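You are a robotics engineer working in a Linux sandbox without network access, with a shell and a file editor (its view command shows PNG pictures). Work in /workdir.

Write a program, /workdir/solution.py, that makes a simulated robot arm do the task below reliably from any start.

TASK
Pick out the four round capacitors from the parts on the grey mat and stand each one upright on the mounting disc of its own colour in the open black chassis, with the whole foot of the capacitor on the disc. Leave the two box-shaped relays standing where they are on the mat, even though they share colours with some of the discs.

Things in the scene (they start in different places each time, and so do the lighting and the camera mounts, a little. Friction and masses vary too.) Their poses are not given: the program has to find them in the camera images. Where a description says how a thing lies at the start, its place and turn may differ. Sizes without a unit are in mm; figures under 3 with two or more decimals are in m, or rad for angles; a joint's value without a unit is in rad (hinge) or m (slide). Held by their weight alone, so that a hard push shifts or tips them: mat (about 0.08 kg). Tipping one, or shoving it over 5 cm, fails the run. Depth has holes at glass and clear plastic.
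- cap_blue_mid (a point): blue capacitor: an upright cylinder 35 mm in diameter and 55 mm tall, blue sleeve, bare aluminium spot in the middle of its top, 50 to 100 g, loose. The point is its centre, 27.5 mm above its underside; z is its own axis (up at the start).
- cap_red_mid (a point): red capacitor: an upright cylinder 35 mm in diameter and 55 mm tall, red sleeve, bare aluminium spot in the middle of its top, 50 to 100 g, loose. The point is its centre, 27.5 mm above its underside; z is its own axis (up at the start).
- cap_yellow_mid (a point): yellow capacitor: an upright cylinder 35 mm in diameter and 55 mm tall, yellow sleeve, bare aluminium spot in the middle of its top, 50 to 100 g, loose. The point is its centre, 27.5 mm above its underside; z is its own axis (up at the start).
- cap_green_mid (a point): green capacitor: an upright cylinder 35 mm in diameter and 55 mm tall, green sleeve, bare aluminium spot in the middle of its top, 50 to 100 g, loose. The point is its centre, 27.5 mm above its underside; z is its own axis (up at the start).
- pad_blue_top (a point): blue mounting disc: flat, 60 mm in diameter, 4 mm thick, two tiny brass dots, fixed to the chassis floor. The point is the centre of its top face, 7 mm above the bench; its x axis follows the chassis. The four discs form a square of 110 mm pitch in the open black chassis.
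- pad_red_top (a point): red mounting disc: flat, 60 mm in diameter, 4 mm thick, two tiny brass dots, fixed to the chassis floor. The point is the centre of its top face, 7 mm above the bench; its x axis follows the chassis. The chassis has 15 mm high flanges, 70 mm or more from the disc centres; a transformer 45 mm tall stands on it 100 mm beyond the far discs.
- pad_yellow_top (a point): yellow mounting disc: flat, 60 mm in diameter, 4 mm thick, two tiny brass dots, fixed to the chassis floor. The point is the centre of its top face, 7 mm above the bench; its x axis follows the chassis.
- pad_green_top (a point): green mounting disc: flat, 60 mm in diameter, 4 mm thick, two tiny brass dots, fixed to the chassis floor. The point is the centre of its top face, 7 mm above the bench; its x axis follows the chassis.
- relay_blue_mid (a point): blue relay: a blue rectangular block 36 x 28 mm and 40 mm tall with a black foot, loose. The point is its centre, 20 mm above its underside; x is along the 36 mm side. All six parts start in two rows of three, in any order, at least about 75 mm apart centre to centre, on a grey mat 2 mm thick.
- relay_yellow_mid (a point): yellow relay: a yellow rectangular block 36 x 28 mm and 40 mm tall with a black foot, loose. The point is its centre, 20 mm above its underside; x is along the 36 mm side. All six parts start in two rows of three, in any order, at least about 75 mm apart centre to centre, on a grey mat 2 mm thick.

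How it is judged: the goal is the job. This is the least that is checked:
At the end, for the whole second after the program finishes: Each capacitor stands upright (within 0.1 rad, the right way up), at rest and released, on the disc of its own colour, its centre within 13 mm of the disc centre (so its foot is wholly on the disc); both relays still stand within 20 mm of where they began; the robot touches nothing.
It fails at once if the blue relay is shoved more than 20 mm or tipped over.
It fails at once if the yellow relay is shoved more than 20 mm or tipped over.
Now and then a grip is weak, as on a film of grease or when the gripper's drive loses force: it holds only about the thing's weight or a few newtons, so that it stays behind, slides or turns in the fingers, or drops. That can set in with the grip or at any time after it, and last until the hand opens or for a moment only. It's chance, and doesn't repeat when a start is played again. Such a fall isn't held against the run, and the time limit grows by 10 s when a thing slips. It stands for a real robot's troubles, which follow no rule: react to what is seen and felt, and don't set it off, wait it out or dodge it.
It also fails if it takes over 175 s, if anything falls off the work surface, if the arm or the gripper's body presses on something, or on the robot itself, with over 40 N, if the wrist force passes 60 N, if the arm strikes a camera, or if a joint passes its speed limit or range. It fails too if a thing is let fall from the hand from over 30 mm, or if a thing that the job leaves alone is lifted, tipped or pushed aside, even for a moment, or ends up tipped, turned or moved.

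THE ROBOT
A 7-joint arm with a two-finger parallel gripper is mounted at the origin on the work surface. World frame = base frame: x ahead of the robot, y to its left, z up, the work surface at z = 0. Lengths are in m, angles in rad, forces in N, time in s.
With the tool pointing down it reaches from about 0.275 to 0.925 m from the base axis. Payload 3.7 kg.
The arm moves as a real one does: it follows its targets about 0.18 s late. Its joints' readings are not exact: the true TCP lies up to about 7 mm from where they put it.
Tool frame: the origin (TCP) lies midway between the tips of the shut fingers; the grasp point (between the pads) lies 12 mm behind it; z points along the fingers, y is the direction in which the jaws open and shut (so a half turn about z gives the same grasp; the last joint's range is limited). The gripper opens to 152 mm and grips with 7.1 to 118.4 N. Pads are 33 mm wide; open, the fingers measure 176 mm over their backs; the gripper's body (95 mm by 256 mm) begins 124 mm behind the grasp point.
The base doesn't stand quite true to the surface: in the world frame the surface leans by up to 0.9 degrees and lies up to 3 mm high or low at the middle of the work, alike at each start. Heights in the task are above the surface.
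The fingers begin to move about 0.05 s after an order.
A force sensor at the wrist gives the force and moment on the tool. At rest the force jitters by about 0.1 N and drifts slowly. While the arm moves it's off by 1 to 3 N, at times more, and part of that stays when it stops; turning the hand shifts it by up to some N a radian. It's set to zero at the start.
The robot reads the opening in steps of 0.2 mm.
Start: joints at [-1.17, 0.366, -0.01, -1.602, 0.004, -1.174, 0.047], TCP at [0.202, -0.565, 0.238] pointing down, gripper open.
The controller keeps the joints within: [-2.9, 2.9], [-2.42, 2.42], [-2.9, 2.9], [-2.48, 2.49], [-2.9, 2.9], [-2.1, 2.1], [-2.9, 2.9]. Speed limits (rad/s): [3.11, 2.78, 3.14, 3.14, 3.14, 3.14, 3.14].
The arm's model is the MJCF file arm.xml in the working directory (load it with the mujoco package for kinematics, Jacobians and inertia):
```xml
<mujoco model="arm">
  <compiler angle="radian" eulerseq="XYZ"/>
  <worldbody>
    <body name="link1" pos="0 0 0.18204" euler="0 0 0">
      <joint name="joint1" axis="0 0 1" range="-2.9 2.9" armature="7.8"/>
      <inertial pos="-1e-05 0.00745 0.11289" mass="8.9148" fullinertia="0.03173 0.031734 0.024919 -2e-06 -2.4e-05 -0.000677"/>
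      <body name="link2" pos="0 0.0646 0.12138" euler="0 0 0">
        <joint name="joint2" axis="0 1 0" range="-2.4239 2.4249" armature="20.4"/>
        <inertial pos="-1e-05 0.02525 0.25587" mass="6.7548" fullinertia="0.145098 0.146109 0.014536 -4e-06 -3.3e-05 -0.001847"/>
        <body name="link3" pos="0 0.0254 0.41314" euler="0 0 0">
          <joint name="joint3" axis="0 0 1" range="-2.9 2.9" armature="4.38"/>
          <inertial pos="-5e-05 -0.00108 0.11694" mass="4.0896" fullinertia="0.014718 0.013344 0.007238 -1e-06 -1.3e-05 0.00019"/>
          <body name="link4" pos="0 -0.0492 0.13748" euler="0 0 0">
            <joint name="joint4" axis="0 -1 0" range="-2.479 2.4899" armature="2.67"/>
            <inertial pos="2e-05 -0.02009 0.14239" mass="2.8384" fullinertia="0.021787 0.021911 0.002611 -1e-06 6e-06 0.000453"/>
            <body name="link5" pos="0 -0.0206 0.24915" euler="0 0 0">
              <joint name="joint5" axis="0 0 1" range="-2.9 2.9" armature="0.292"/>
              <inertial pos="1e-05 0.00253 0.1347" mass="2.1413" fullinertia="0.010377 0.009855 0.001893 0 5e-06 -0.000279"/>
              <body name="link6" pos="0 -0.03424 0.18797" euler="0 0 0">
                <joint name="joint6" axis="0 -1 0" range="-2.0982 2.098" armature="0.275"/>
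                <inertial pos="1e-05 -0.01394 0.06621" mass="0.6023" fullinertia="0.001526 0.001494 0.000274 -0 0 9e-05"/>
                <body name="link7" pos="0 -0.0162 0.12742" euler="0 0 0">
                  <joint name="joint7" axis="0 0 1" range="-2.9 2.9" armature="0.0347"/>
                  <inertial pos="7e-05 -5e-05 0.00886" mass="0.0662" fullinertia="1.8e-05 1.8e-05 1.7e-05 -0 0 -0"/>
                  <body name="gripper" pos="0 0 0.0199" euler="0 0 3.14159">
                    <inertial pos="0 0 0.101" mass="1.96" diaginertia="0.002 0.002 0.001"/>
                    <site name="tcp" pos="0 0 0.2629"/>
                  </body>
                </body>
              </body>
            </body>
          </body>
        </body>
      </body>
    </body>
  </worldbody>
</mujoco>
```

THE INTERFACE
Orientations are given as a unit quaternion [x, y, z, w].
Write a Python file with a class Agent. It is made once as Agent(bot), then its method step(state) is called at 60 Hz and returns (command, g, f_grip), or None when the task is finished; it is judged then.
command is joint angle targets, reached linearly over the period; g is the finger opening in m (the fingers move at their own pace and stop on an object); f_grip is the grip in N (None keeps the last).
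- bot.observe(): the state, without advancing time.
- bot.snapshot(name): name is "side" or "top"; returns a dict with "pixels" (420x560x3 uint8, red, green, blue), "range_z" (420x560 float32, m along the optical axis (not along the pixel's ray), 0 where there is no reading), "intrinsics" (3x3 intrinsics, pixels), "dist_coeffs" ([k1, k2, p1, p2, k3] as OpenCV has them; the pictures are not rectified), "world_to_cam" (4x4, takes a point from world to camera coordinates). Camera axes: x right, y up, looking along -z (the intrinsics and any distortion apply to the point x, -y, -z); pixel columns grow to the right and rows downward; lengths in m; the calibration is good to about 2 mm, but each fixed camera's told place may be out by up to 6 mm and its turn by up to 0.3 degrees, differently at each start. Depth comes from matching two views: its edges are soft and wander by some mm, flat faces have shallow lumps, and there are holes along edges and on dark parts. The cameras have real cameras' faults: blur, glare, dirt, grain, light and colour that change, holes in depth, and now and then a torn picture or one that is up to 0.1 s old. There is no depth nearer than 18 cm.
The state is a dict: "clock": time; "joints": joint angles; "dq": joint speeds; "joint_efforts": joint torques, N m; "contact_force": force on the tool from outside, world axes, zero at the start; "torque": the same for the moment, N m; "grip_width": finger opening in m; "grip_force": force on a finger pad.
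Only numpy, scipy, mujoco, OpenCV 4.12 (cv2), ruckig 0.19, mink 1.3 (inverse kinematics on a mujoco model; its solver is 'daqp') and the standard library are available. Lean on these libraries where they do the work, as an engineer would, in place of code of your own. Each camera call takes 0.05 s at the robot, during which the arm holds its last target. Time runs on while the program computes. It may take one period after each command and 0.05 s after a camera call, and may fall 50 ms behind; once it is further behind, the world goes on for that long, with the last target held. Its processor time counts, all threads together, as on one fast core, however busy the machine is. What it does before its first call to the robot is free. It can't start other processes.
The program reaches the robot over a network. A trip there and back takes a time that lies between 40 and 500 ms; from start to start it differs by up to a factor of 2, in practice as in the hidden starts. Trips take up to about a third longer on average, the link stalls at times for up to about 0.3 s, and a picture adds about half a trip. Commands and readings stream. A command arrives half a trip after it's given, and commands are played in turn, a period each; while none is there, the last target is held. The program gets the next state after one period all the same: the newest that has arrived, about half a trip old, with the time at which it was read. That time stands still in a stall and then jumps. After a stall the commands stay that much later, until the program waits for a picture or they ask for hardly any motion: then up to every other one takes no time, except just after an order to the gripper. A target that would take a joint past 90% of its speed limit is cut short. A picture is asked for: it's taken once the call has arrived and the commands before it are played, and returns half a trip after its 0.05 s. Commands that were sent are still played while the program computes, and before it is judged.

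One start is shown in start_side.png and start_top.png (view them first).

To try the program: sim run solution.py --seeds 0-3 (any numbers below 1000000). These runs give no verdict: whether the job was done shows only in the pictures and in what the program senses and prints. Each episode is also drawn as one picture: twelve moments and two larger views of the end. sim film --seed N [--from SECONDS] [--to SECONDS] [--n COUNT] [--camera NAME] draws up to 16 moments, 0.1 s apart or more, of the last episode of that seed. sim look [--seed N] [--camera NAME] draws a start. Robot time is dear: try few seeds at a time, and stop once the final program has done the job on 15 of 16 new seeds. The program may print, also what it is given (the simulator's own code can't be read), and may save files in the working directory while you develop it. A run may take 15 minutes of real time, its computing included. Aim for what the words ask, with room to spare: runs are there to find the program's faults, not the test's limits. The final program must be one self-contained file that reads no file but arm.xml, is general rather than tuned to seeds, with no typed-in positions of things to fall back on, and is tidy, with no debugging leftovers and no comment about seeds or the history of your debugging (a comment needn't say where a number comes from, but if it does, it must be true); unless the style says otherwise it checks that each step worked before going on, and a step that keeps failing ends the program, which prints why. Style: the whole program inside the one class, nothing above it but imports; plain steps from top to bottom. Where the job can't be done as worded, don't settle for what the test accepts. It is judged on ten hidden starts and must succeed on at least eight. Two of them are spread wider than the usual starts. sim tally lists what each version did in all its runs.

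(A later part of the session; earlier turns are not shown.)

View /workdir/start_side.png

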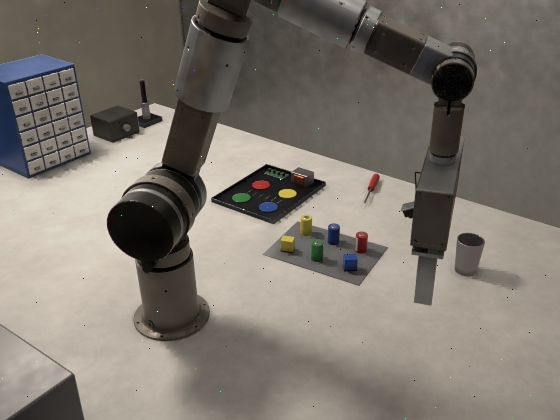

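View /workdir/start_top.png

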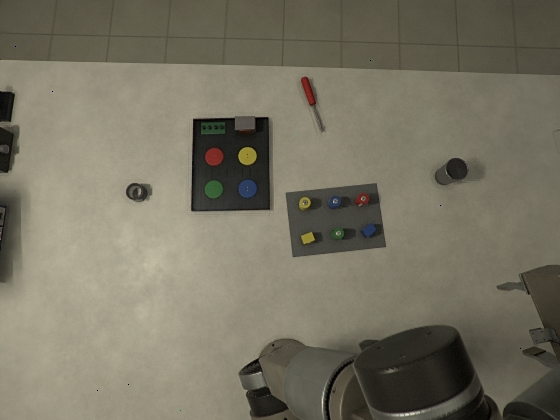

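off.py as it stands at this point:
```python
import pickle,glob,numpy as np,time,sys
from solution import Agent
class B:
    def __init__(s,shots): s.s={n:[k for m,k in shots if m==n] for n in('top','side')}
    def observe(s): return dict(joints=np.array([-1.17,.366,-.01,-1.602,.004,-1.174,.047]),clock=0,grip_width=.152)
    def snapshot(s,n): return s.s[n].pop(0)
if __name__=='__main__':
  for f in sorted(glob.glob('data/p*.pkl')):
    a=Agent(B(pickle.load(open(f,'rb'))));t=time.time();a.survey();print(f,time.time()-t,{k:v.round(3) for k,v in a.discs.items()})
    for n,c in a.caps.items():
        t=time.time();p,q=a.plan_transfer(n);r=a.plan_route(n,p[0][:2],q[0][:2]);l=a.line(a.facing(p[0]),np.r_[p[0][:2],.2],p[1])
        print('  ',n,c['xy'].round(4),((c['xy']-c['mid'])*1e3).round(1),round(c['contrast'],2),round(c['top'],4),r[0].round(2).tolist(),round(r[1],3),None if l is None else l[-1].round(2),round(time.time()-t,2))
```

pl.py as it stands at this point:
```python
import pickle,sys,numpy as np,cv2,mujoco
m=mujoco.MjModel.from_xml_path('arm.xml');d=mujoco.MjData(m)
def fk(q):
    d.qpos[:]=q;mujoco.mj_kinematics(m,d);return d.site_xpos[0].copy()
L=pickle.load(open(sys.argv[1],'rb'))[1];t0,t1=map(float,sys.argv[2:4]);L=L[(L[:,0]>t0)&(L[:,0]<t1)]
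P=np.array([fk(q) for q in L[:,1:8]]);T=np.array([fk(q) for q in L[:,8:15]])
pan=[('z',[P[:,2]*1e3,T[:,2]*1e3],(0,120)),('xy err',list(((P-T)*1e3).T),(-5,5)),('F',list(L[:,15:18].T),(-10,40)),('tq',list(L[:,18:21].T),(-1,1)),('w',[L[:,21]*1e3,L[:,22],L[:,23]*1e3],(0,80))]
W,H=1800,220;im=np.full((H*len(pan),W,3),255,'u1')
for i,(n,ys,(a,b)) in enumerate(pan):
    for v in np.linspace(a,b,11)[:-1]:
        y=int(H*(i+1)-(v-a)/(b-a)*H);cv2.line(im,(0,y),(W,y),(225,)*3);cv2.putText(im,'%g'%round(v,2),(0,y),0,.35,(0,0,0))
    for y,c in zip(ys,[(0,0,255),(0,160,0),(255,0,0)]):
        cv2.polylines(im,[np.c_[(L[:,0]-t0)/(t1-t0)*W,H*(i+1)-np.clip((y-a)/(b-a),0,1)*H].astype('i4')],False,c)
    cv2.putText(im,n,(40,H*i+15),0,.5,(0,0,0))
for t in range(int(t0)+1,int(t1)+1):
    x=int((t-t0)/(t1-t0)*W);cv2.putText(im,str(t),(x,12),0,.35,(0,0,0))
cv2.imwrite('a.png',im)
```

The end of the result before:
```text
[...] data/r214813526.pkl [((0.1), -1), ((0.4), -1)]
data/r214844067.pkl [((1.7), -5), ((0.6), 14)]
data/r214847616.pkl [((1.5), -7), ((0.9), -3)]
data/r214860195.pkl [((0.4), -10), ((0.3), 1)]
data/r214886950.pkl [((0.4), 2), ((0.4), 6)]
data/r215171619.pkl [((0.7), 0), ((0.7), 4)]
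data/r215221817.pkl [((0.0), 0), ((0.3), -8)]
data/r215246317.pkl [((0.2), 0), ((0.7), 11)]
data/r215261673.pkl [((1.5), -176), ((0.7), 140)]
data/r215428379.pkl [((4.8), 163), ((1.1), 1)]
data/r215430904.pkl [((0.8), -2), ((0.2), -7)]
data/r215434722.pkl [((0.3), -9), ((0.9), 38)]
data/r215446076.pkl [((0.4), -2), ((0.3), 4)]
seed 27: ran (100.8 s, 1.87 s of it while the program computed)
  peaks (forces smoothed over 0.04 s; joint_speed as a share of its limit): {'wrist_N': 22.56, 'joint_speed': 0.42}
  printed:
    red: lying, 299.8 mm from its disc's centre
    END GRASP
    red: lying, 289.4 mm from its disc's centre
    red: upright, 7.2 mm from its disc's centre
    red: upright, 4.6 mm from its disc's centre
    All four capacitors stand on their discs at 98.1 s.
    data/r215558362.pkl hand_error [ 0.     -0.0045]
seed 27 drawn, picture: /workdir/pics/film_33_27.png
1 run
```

```bash
cd /workdir; python - <<'E'
import pickle,numpy as np,cv2
from off import B,Agent
rows=[]
for f in('215428379','215261673','215434722'):
    S=pickle.load(open('data/r%s.pkl'%f,'rb'))[0];T=[k for n,k in S if n=='top']
    a=Agent(B([('top',dict(k,range_z=k['range_z'].astype('f4')/1e4)) for k in T]));a.survey()
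    y,x=np.unravel_index(np.argmin(np.linalg.norm(a.points[...,:2]-a.mat,axis=-1)),a.height.shape)
    rows.append(np.hstack([cv2.resize(k['pixels'][y-45:y+55,x-60:x+60,::-1],None,fx=5,fy=5,interpolation=2) for k in (T[0],T[4],T[-1])]))
cv2.imwrite('b.png',np.vstack(rows))
E
python pl.py data/r215428379.pkl 24 66
```

View /workdir/b.png

View /workdir/a.png

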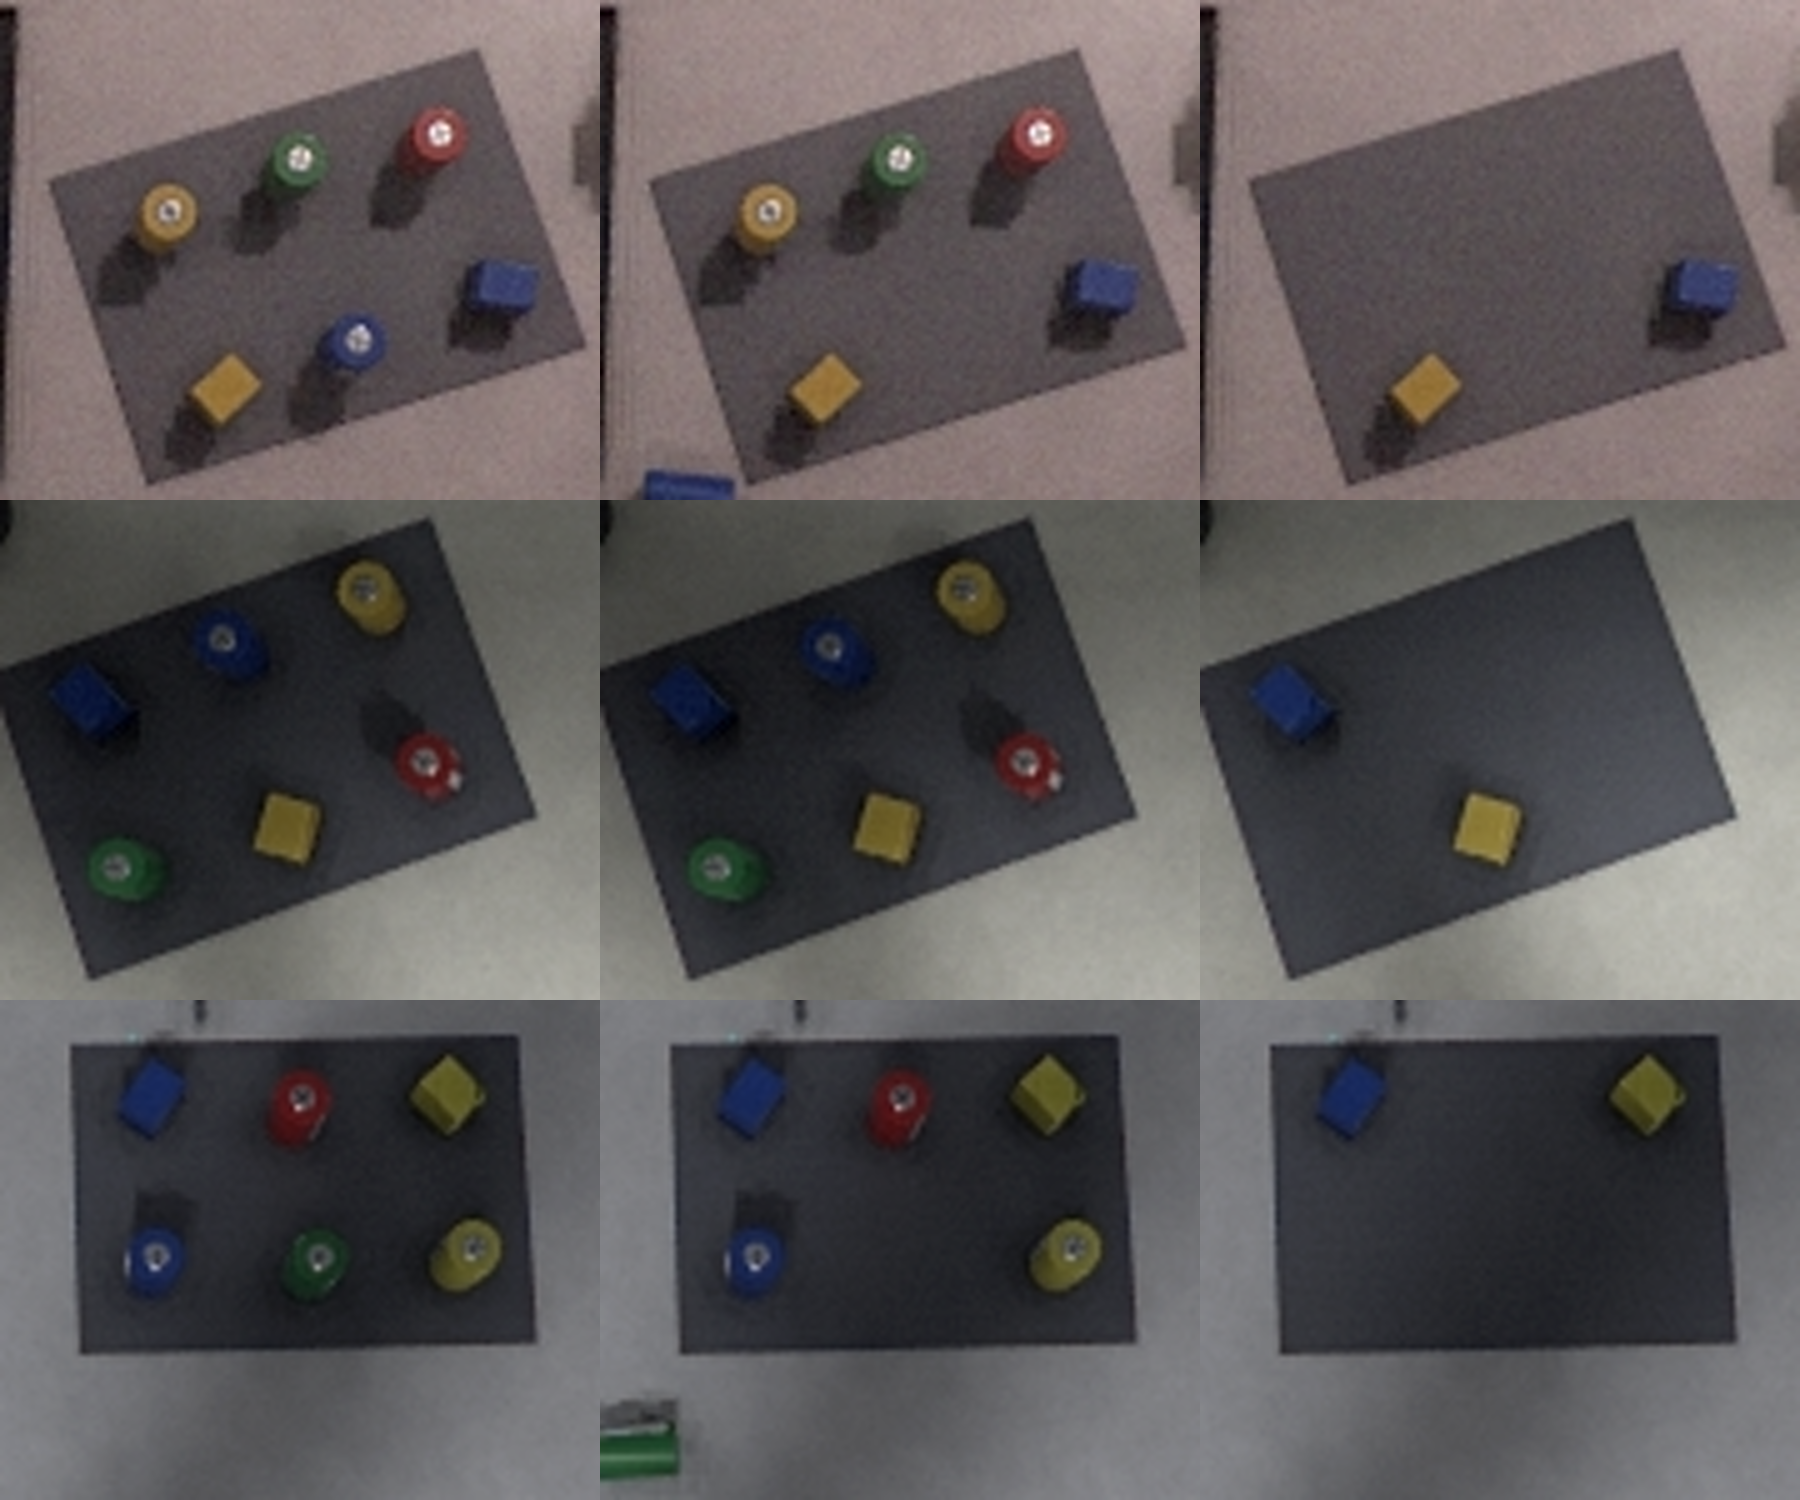

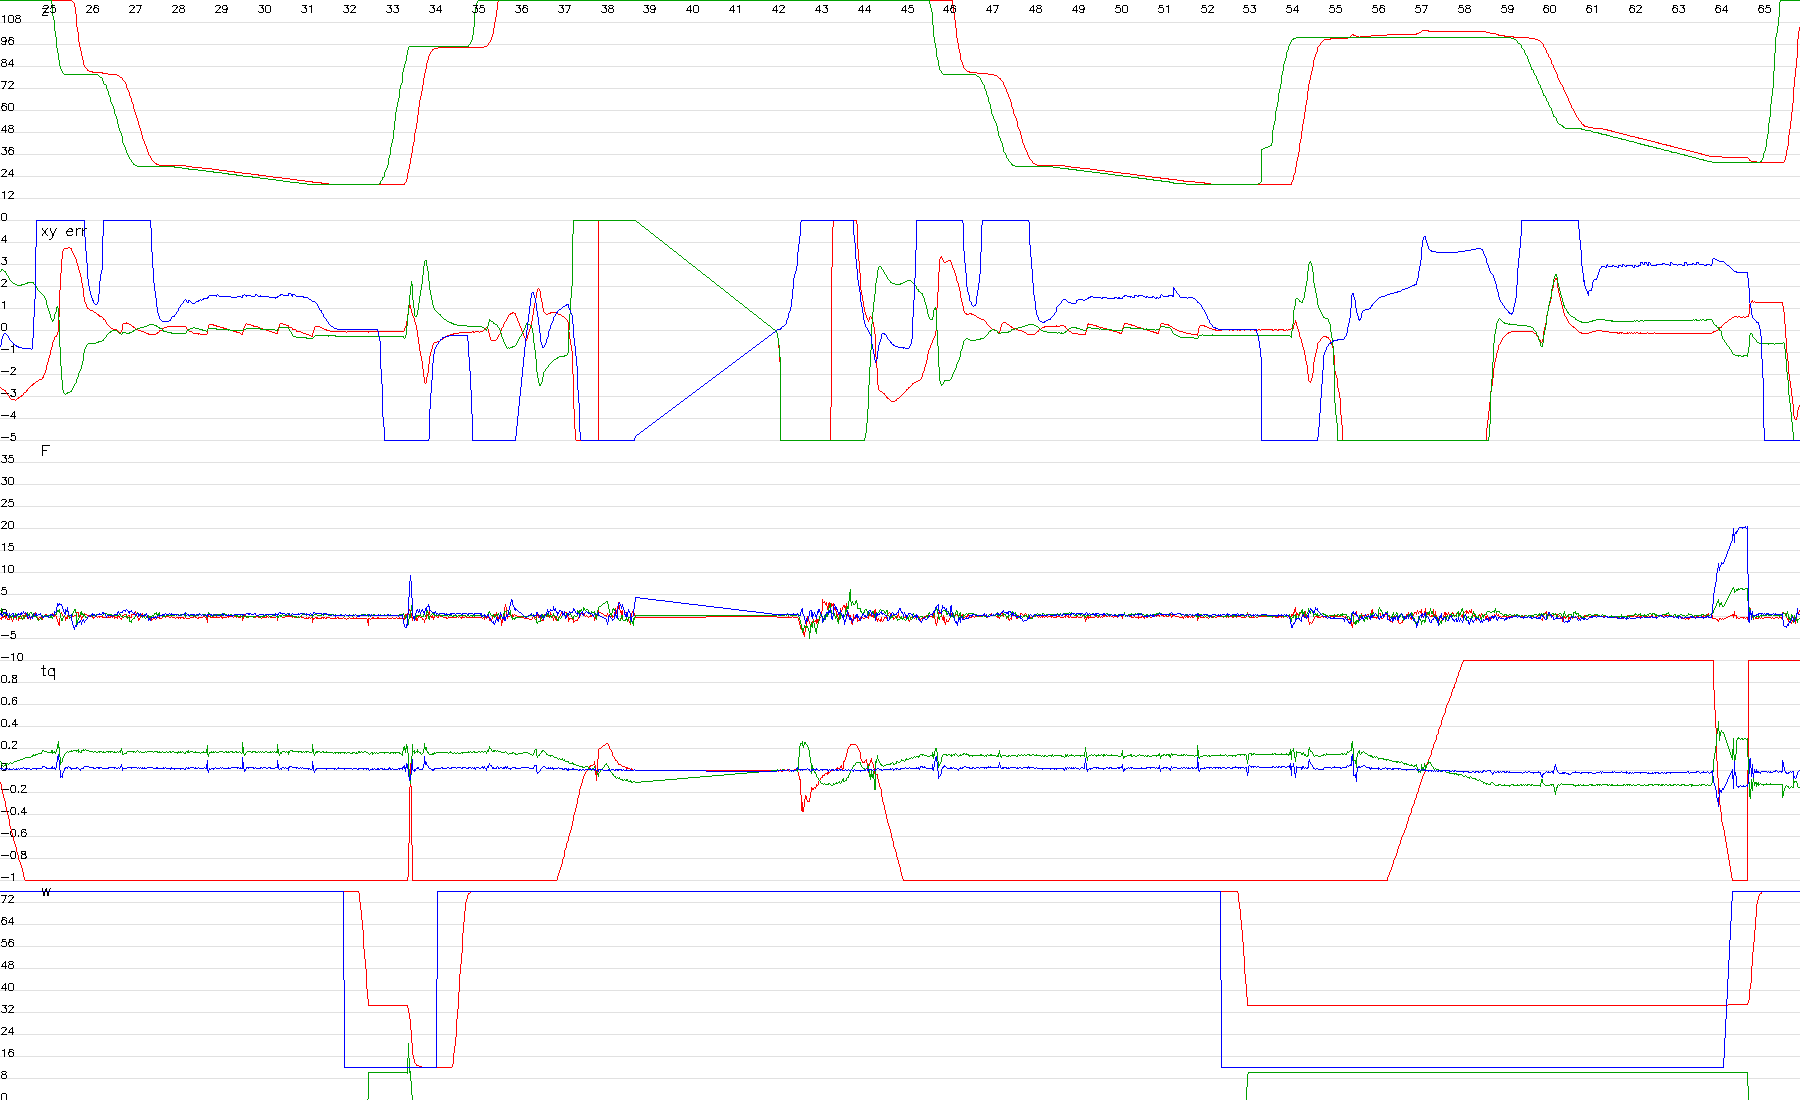

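```bash
cd /workdir; awk 'length>125' solution.py; sim run solution.py --seeds 100-107 | grep -v drawn
```

```text
seed 100: ran (90.74 s, 1.87 s of it while the program computed)
  peaks (forces smoothed over 0.04 s; joint_speed as a share of its limit): {'wrist_N': 22.69, 'joint_speed': 0.42}
  printed:
    red: upright, 6.8 mm from its disc's centre
    green: upright, 1.3 mm from its disc's centre
    yellow: upright, 0.8 mm from its disc's centre
    blue: not in the fingers at 65.8 s
    blue: upright, 426.8 mm from its disc's centre
    blue: upright, 0.5 mm from its disc's centre
    All four capacitors stand on their discs at 88.0 s.
seed 101: ran (74.84 s, 1.52 s of it while the program computed)
  peaks (forces smoothed over 0.04 s; joint_speed as a share of its limit): {'wrist_N': 22.67, 'joint_speed': 0.42}
  printed:
    green: upright, 2.5 mm from its disc's centre
    red: upright, 0.8 mm from its disc's centre
    yellow: upright, 1.8 mm from its disc's centre
    blue: upright, 2.8 mm from its disc's centre
    All four capacitors stand on their discs at 71.8 s.
seed 102: ran (80.88 s, 1.45 s of it while the program computed)
  peaks (forces smoothed over 0.04 s; joint_speed as a share of its limit): {'wrist_N': 20.05, 'joint_speed': 0.42}
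  printed:
    green: upright, 5.0 mm from its disc's centre
    yellow: upright, 1.7 mm from its disc's centre
    blue: upright, 1.3 mm from its disc's centre
    red: upright, 2.4 mm from its disc's centre
    All four capacitors stand on their discs at 77.8 s.
seed 103: ran (102.82 s, 2.16 s of it while the program computed)
  peaks (forces smoothed over 0.04 s; joint_speed as a share of its limit): {'wrist_N': 23.01, 'joint_speed': 0.42}
  printed:
    blue: upright, 8.6 mm from its disc's centre
    green: upright, 1.6 mm from its disc's centre
    red: upright, 1.8 mm from its disc's centre
    yellow: not in the fingers at 61.9 s
    yellow: upright, 455.6 mm from its disc's centre
    yellow: upright, 1.1 mm from its disc's centre
    blue: upright, 1.0 mm from its disc's centre
    All four capacitors stand on their discs at 99.9 s.
seed 104: ran (78.18 s, 1.37 s of it while the program computed)
  peaks (forces smoothed over 0.04 s; joint_speed as a share of its limit): {'wrist_N': 23.06, 'joint_speed': 0.42}
  printed:
    yellow: upright, 3.4 mm from its disc's centre
    green: upright, 1.2 mm from its disc's centre
    red: upright, 1.4 mm from its disc's centre
    blue: upright, 0.8 mm from its disc's centre
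    All four capacitors stand on their discs at 75.2 s.
seed 105: ran (136.95 s, 2.42 s of it while the program computed)
  peaks (forces smoothed over 0.04 s; joint_speed as a share of its limit): {'wrist_N': 23.58, 'joint_speed': 0.42}
  printed:
    red: upright, 9.1 mm from its disc's centre
    yellow: upright, 3.0 mm from its disc's centre
    blue: upright, 4.0 mm from its disc's centre
    green: upright, 7.0 mm from its disc's centre
    red: upright, 7.0 mm from its disc's centre
    green: upright, 0.2 mm from its disc's centre
    red: upright, 1.2 mm from its disc's centre
    All four capacitors stand on their discs at 133.8 s.
seed 106: ran (74.98 s, 1.51 s of it while the program computed)
  peaks (forces smoothed over 0.04 s; joint_speed as a share of its limit): {'wrist_N': 23.39, 'joint_speed': 0.42}
  printed:
    blue: upright, 6.0 mm from its disc's centre
    red: upright, 1.1 mm from its disc's centre
    yellow: upright, 2.2 mm from its disc's centre
    green: upright, 1.5 mm from its disc's centre
    All four capacitors stand on their discs at 72.5 s.
seed 107: ran (79.44 s, 1.54 s of it while the program computed)
  peaks (forces smoothed over 0.04 s; joint_speed as a share of its limit): {'wrist_N': 24.02, 'joint_speed': 0.42}
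  printed:
    blue: upright, 5.6 mm from its disc's centre
    red: upright, 3.2 mm from its disc's centre
    green: upright, 0.8 mm from its disc's centre
    yellow: upright, 2.1 mm from its disc's centre
    All four capacitors stand on their discs at 76.7 s.
8 run
```

```bash
cd /workdir; sim run solution.py --seeds 108-115 | grep -v drawn; sim tally | tail -5; python - <<'E'
import glob,cv2,numpy as np
t=[]
for s in range(100,116):
    im=cv2.imread(glob.glob('pics/film_*_%d.png'%s)[0])[675:,:600][60:330,100:500]
    im=cv2.resize(im,None,fx=1.2,fy=1.2);cv2.putText(im,str(s),(5,20),0,.6,(0,255,255),2);t.append(im)
cv2.imwrite('a.png',np.vstack([np.hstack(t[i:i+4]) for i in range(0,16,4)]))
E
```

View /workdir/a.png

```text
seed 108: ran (78.91 s, 1.52 s of it while the program computed)
  peaks (forces smoothed over 0.04 s; joint_speed as a share of its limit): {'wrist_N': 21.86, 'joint_speed': 0.42}
  printed:
    yellow: upright, 1.5 mm from its disc's centre
    red: upright, 1.2 mm from its disc's centre
    blue: upright, 1.2 mm from its disc's centre
    green: upright, 1.2 mm from its disc's centre
    All four capacitors stand on their discs at 76.1 s.
seed 109: ran (90.2 s, 1.68 s of it while the program computed)
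  peaks (forces smoothed over 0.04 s; joint_speed as a share of its limit): {'wrist_N': 19.95, 'joint_speed': 0.42}
  printed:
    red: upright, 9.1 mm from its disc's centre
    yellow: upright, 1.1 mm from its disc's centre
    green: upright, 1.2 mm from its disc's centre
    blue: upright, 2.1 mm from its disc's centre
    red: upright, 1.9 mm from its disc's centre
    All four capacitors stand on their discs at 87.8 s.
seed 110: ran (79.53 s, 1.43 s of it while the program computed)
  peaks (forces smoothed over 0.04 s; joint_speed as a share of its limit): {'wrist_N': 20.91, 'joint_speed': 0.42}
  printed:
    red: upright, 1.5 mm from its disc's centre
    blue: upright, 5.2 mm from its disc's centre
    green: upright, 0.8 mm from its disc's centre
    yellow: upright, 1.1 mm from its disc's centre
    All four capacitors stand on their discs at 76.6 s.
seed 111: ran (74.92 s, 1.39 s of it while the program computed)
  peaks (forces smoothed over 0.04 s; joint_speed as a share of its limit): {'wrist_N': 22.22, 'joint_speed': 0.42}
  printed:
    green: upright, 5.5 mm from its disc's centre
    blue: upright, 2.7 mm from its disc's centre
    yellow: upright, 0.3 mm from its disc's centre
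    red: upright, 0.6 mm from its disc's centre
    All four capacitors stand on their discs at 71.9 s.
seed 112: ran (76.57 s, 1.42 s of it while the program computed)
  peaks (forces smoothed over 0.04 s; joint_speed as a share of its limit): {'wrist_N': 24.19, 'joint_speed': 0.42}
  printed:
    blue: upright, 6.8 mm from its disc's centre
    red: upright, 1.8 mm from its disc's centre
    yellow: upright, 0.9 mm from its disc's centre
    green: upright, 0.7 mm from its disc's centre
    All four capacitors stand on their discs at 74.0 s.
seed 113: ran (79.14 s, 1.38 s of it while the program computed)
  peaks (forces smoothed over 0.04 s; joint_speed as a share of its limit): {'wrist_N': 23.71, 'joint_speed': 0.42}
  printed:
    green: upright, 2.4 mm from its disc's centre
    blue: upright, 0.7 mm from its disc's centre
    red: upright, 1.8 mm from its disc's centre
    yellow: upright, 0.2 mm from its disc's centre
    All four capacitors stand on their discs at 76.3 s.
seed 114: ran (73.39 s, 1.52 s of it while the program computed)
  peaks (forces smoothed over 0.04 s; joint_speed as a share of its limit): {'wrist_N': 21.32, 'joint_speed': 0.42}
  printed:
    yellow: upright, 6.7 mm from its disc's centre
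    red: upright, 2.2 mm from its disc's centre
    green: upright, 0.7 mm from its disc's centre
    blue: upright, 0.8 mm from its disc's centre
    All four capacitors stand on their discs at 70.9 s.
seed 115: ran (91.18 s, 1.89 s of it while the program computed)
  peaks (forces smoothed over 0.04 s; joint_speed as a share of its limit): {'wrist_N': 23.37, 'joint_speed': 0.42}
  printed:
    green: upright, 1.1 mm from its disc's centre
    red: upright, 5.2 mm from its disc's centre
    blue: not in the fingers at 48.5 s
    blue: upright, 421.6 mm from its disc's centre
    blue: upright, 5.3 mm from its disc's centre
    yellow: upright, 2.9 mm from its disc's centre
    All four capacitors stand on their discs at 88.2 s.
8 run
version 7, dev.py: 8 runs, on seeds 10-17; peak wrist force 24 N, highest fall 0 mm, largest shift of a thing to be left alone 0 mm
version 8, dev.py: 4 runs, on seeds 20-23; peak wrist force 26 N, highest fall 38 mm, largest shift of a thing to be left alone 1 mm
version 9, dev.py: 4 runs, on seeds 22,24-26; peak wrist force 21 N, highest fall 46 mm, largest shift of a thing to be left alone 0 mm
version 10, dev.py: 1 runs, on seeds 27; peak wrist force 23 N, highest fall 0 mm, largest shift of a thing to be left alone 0 mm
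version 11, solution.py as it stands: 16 runs, on seeds 100-115; peak wrist force 24 N, highest fall 0 mm, largest shift of a thing to be left alone 0 mm
```

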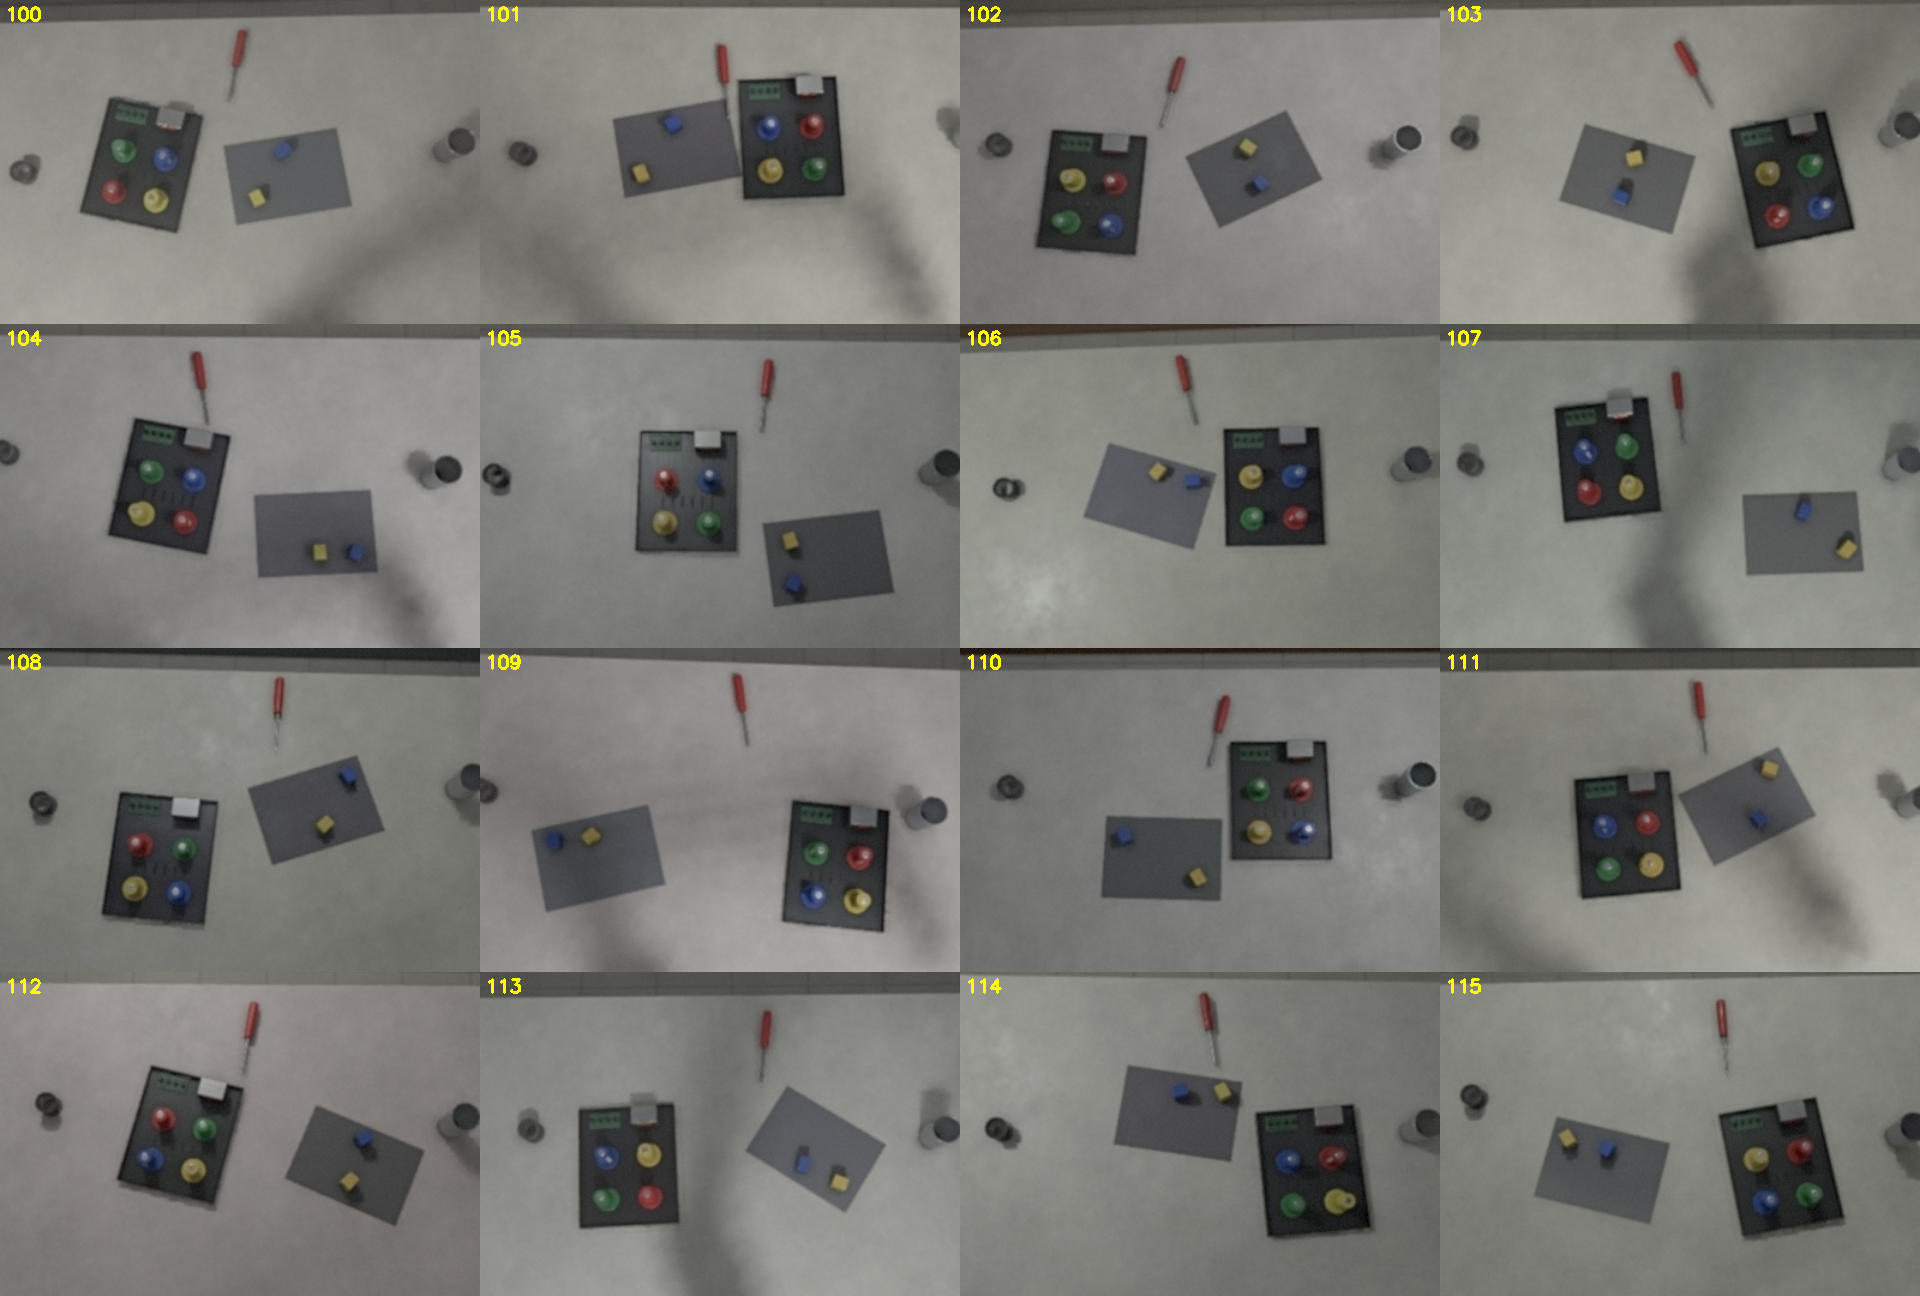

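```bash
cd /workdir; rm -rf data __pycache__ a.png b.png c.png dev.py mkdev.py probe.py v.py v2.py x?.py off*.py pl.py gs.py; ls; grep -nE "print\(|open\(|seed" solution.py
```

```text
arm.xml
pics
solution.py
start_side.png
start_top.png
70:            print(f"Stopped at {state['clock']:.1f} s: {reason}")
87:            print(f"{name}: {self.caps[name]['pose']}, {1000 * self.miss(name):.1f} mm from its disc's centre")
90:        print(f"All four capacitors stand on their discs at {self.state['clock']:.1f} s.")
134:            print(f"{name}: not in the fingers at {self.state['clock']:.1f} s")
```

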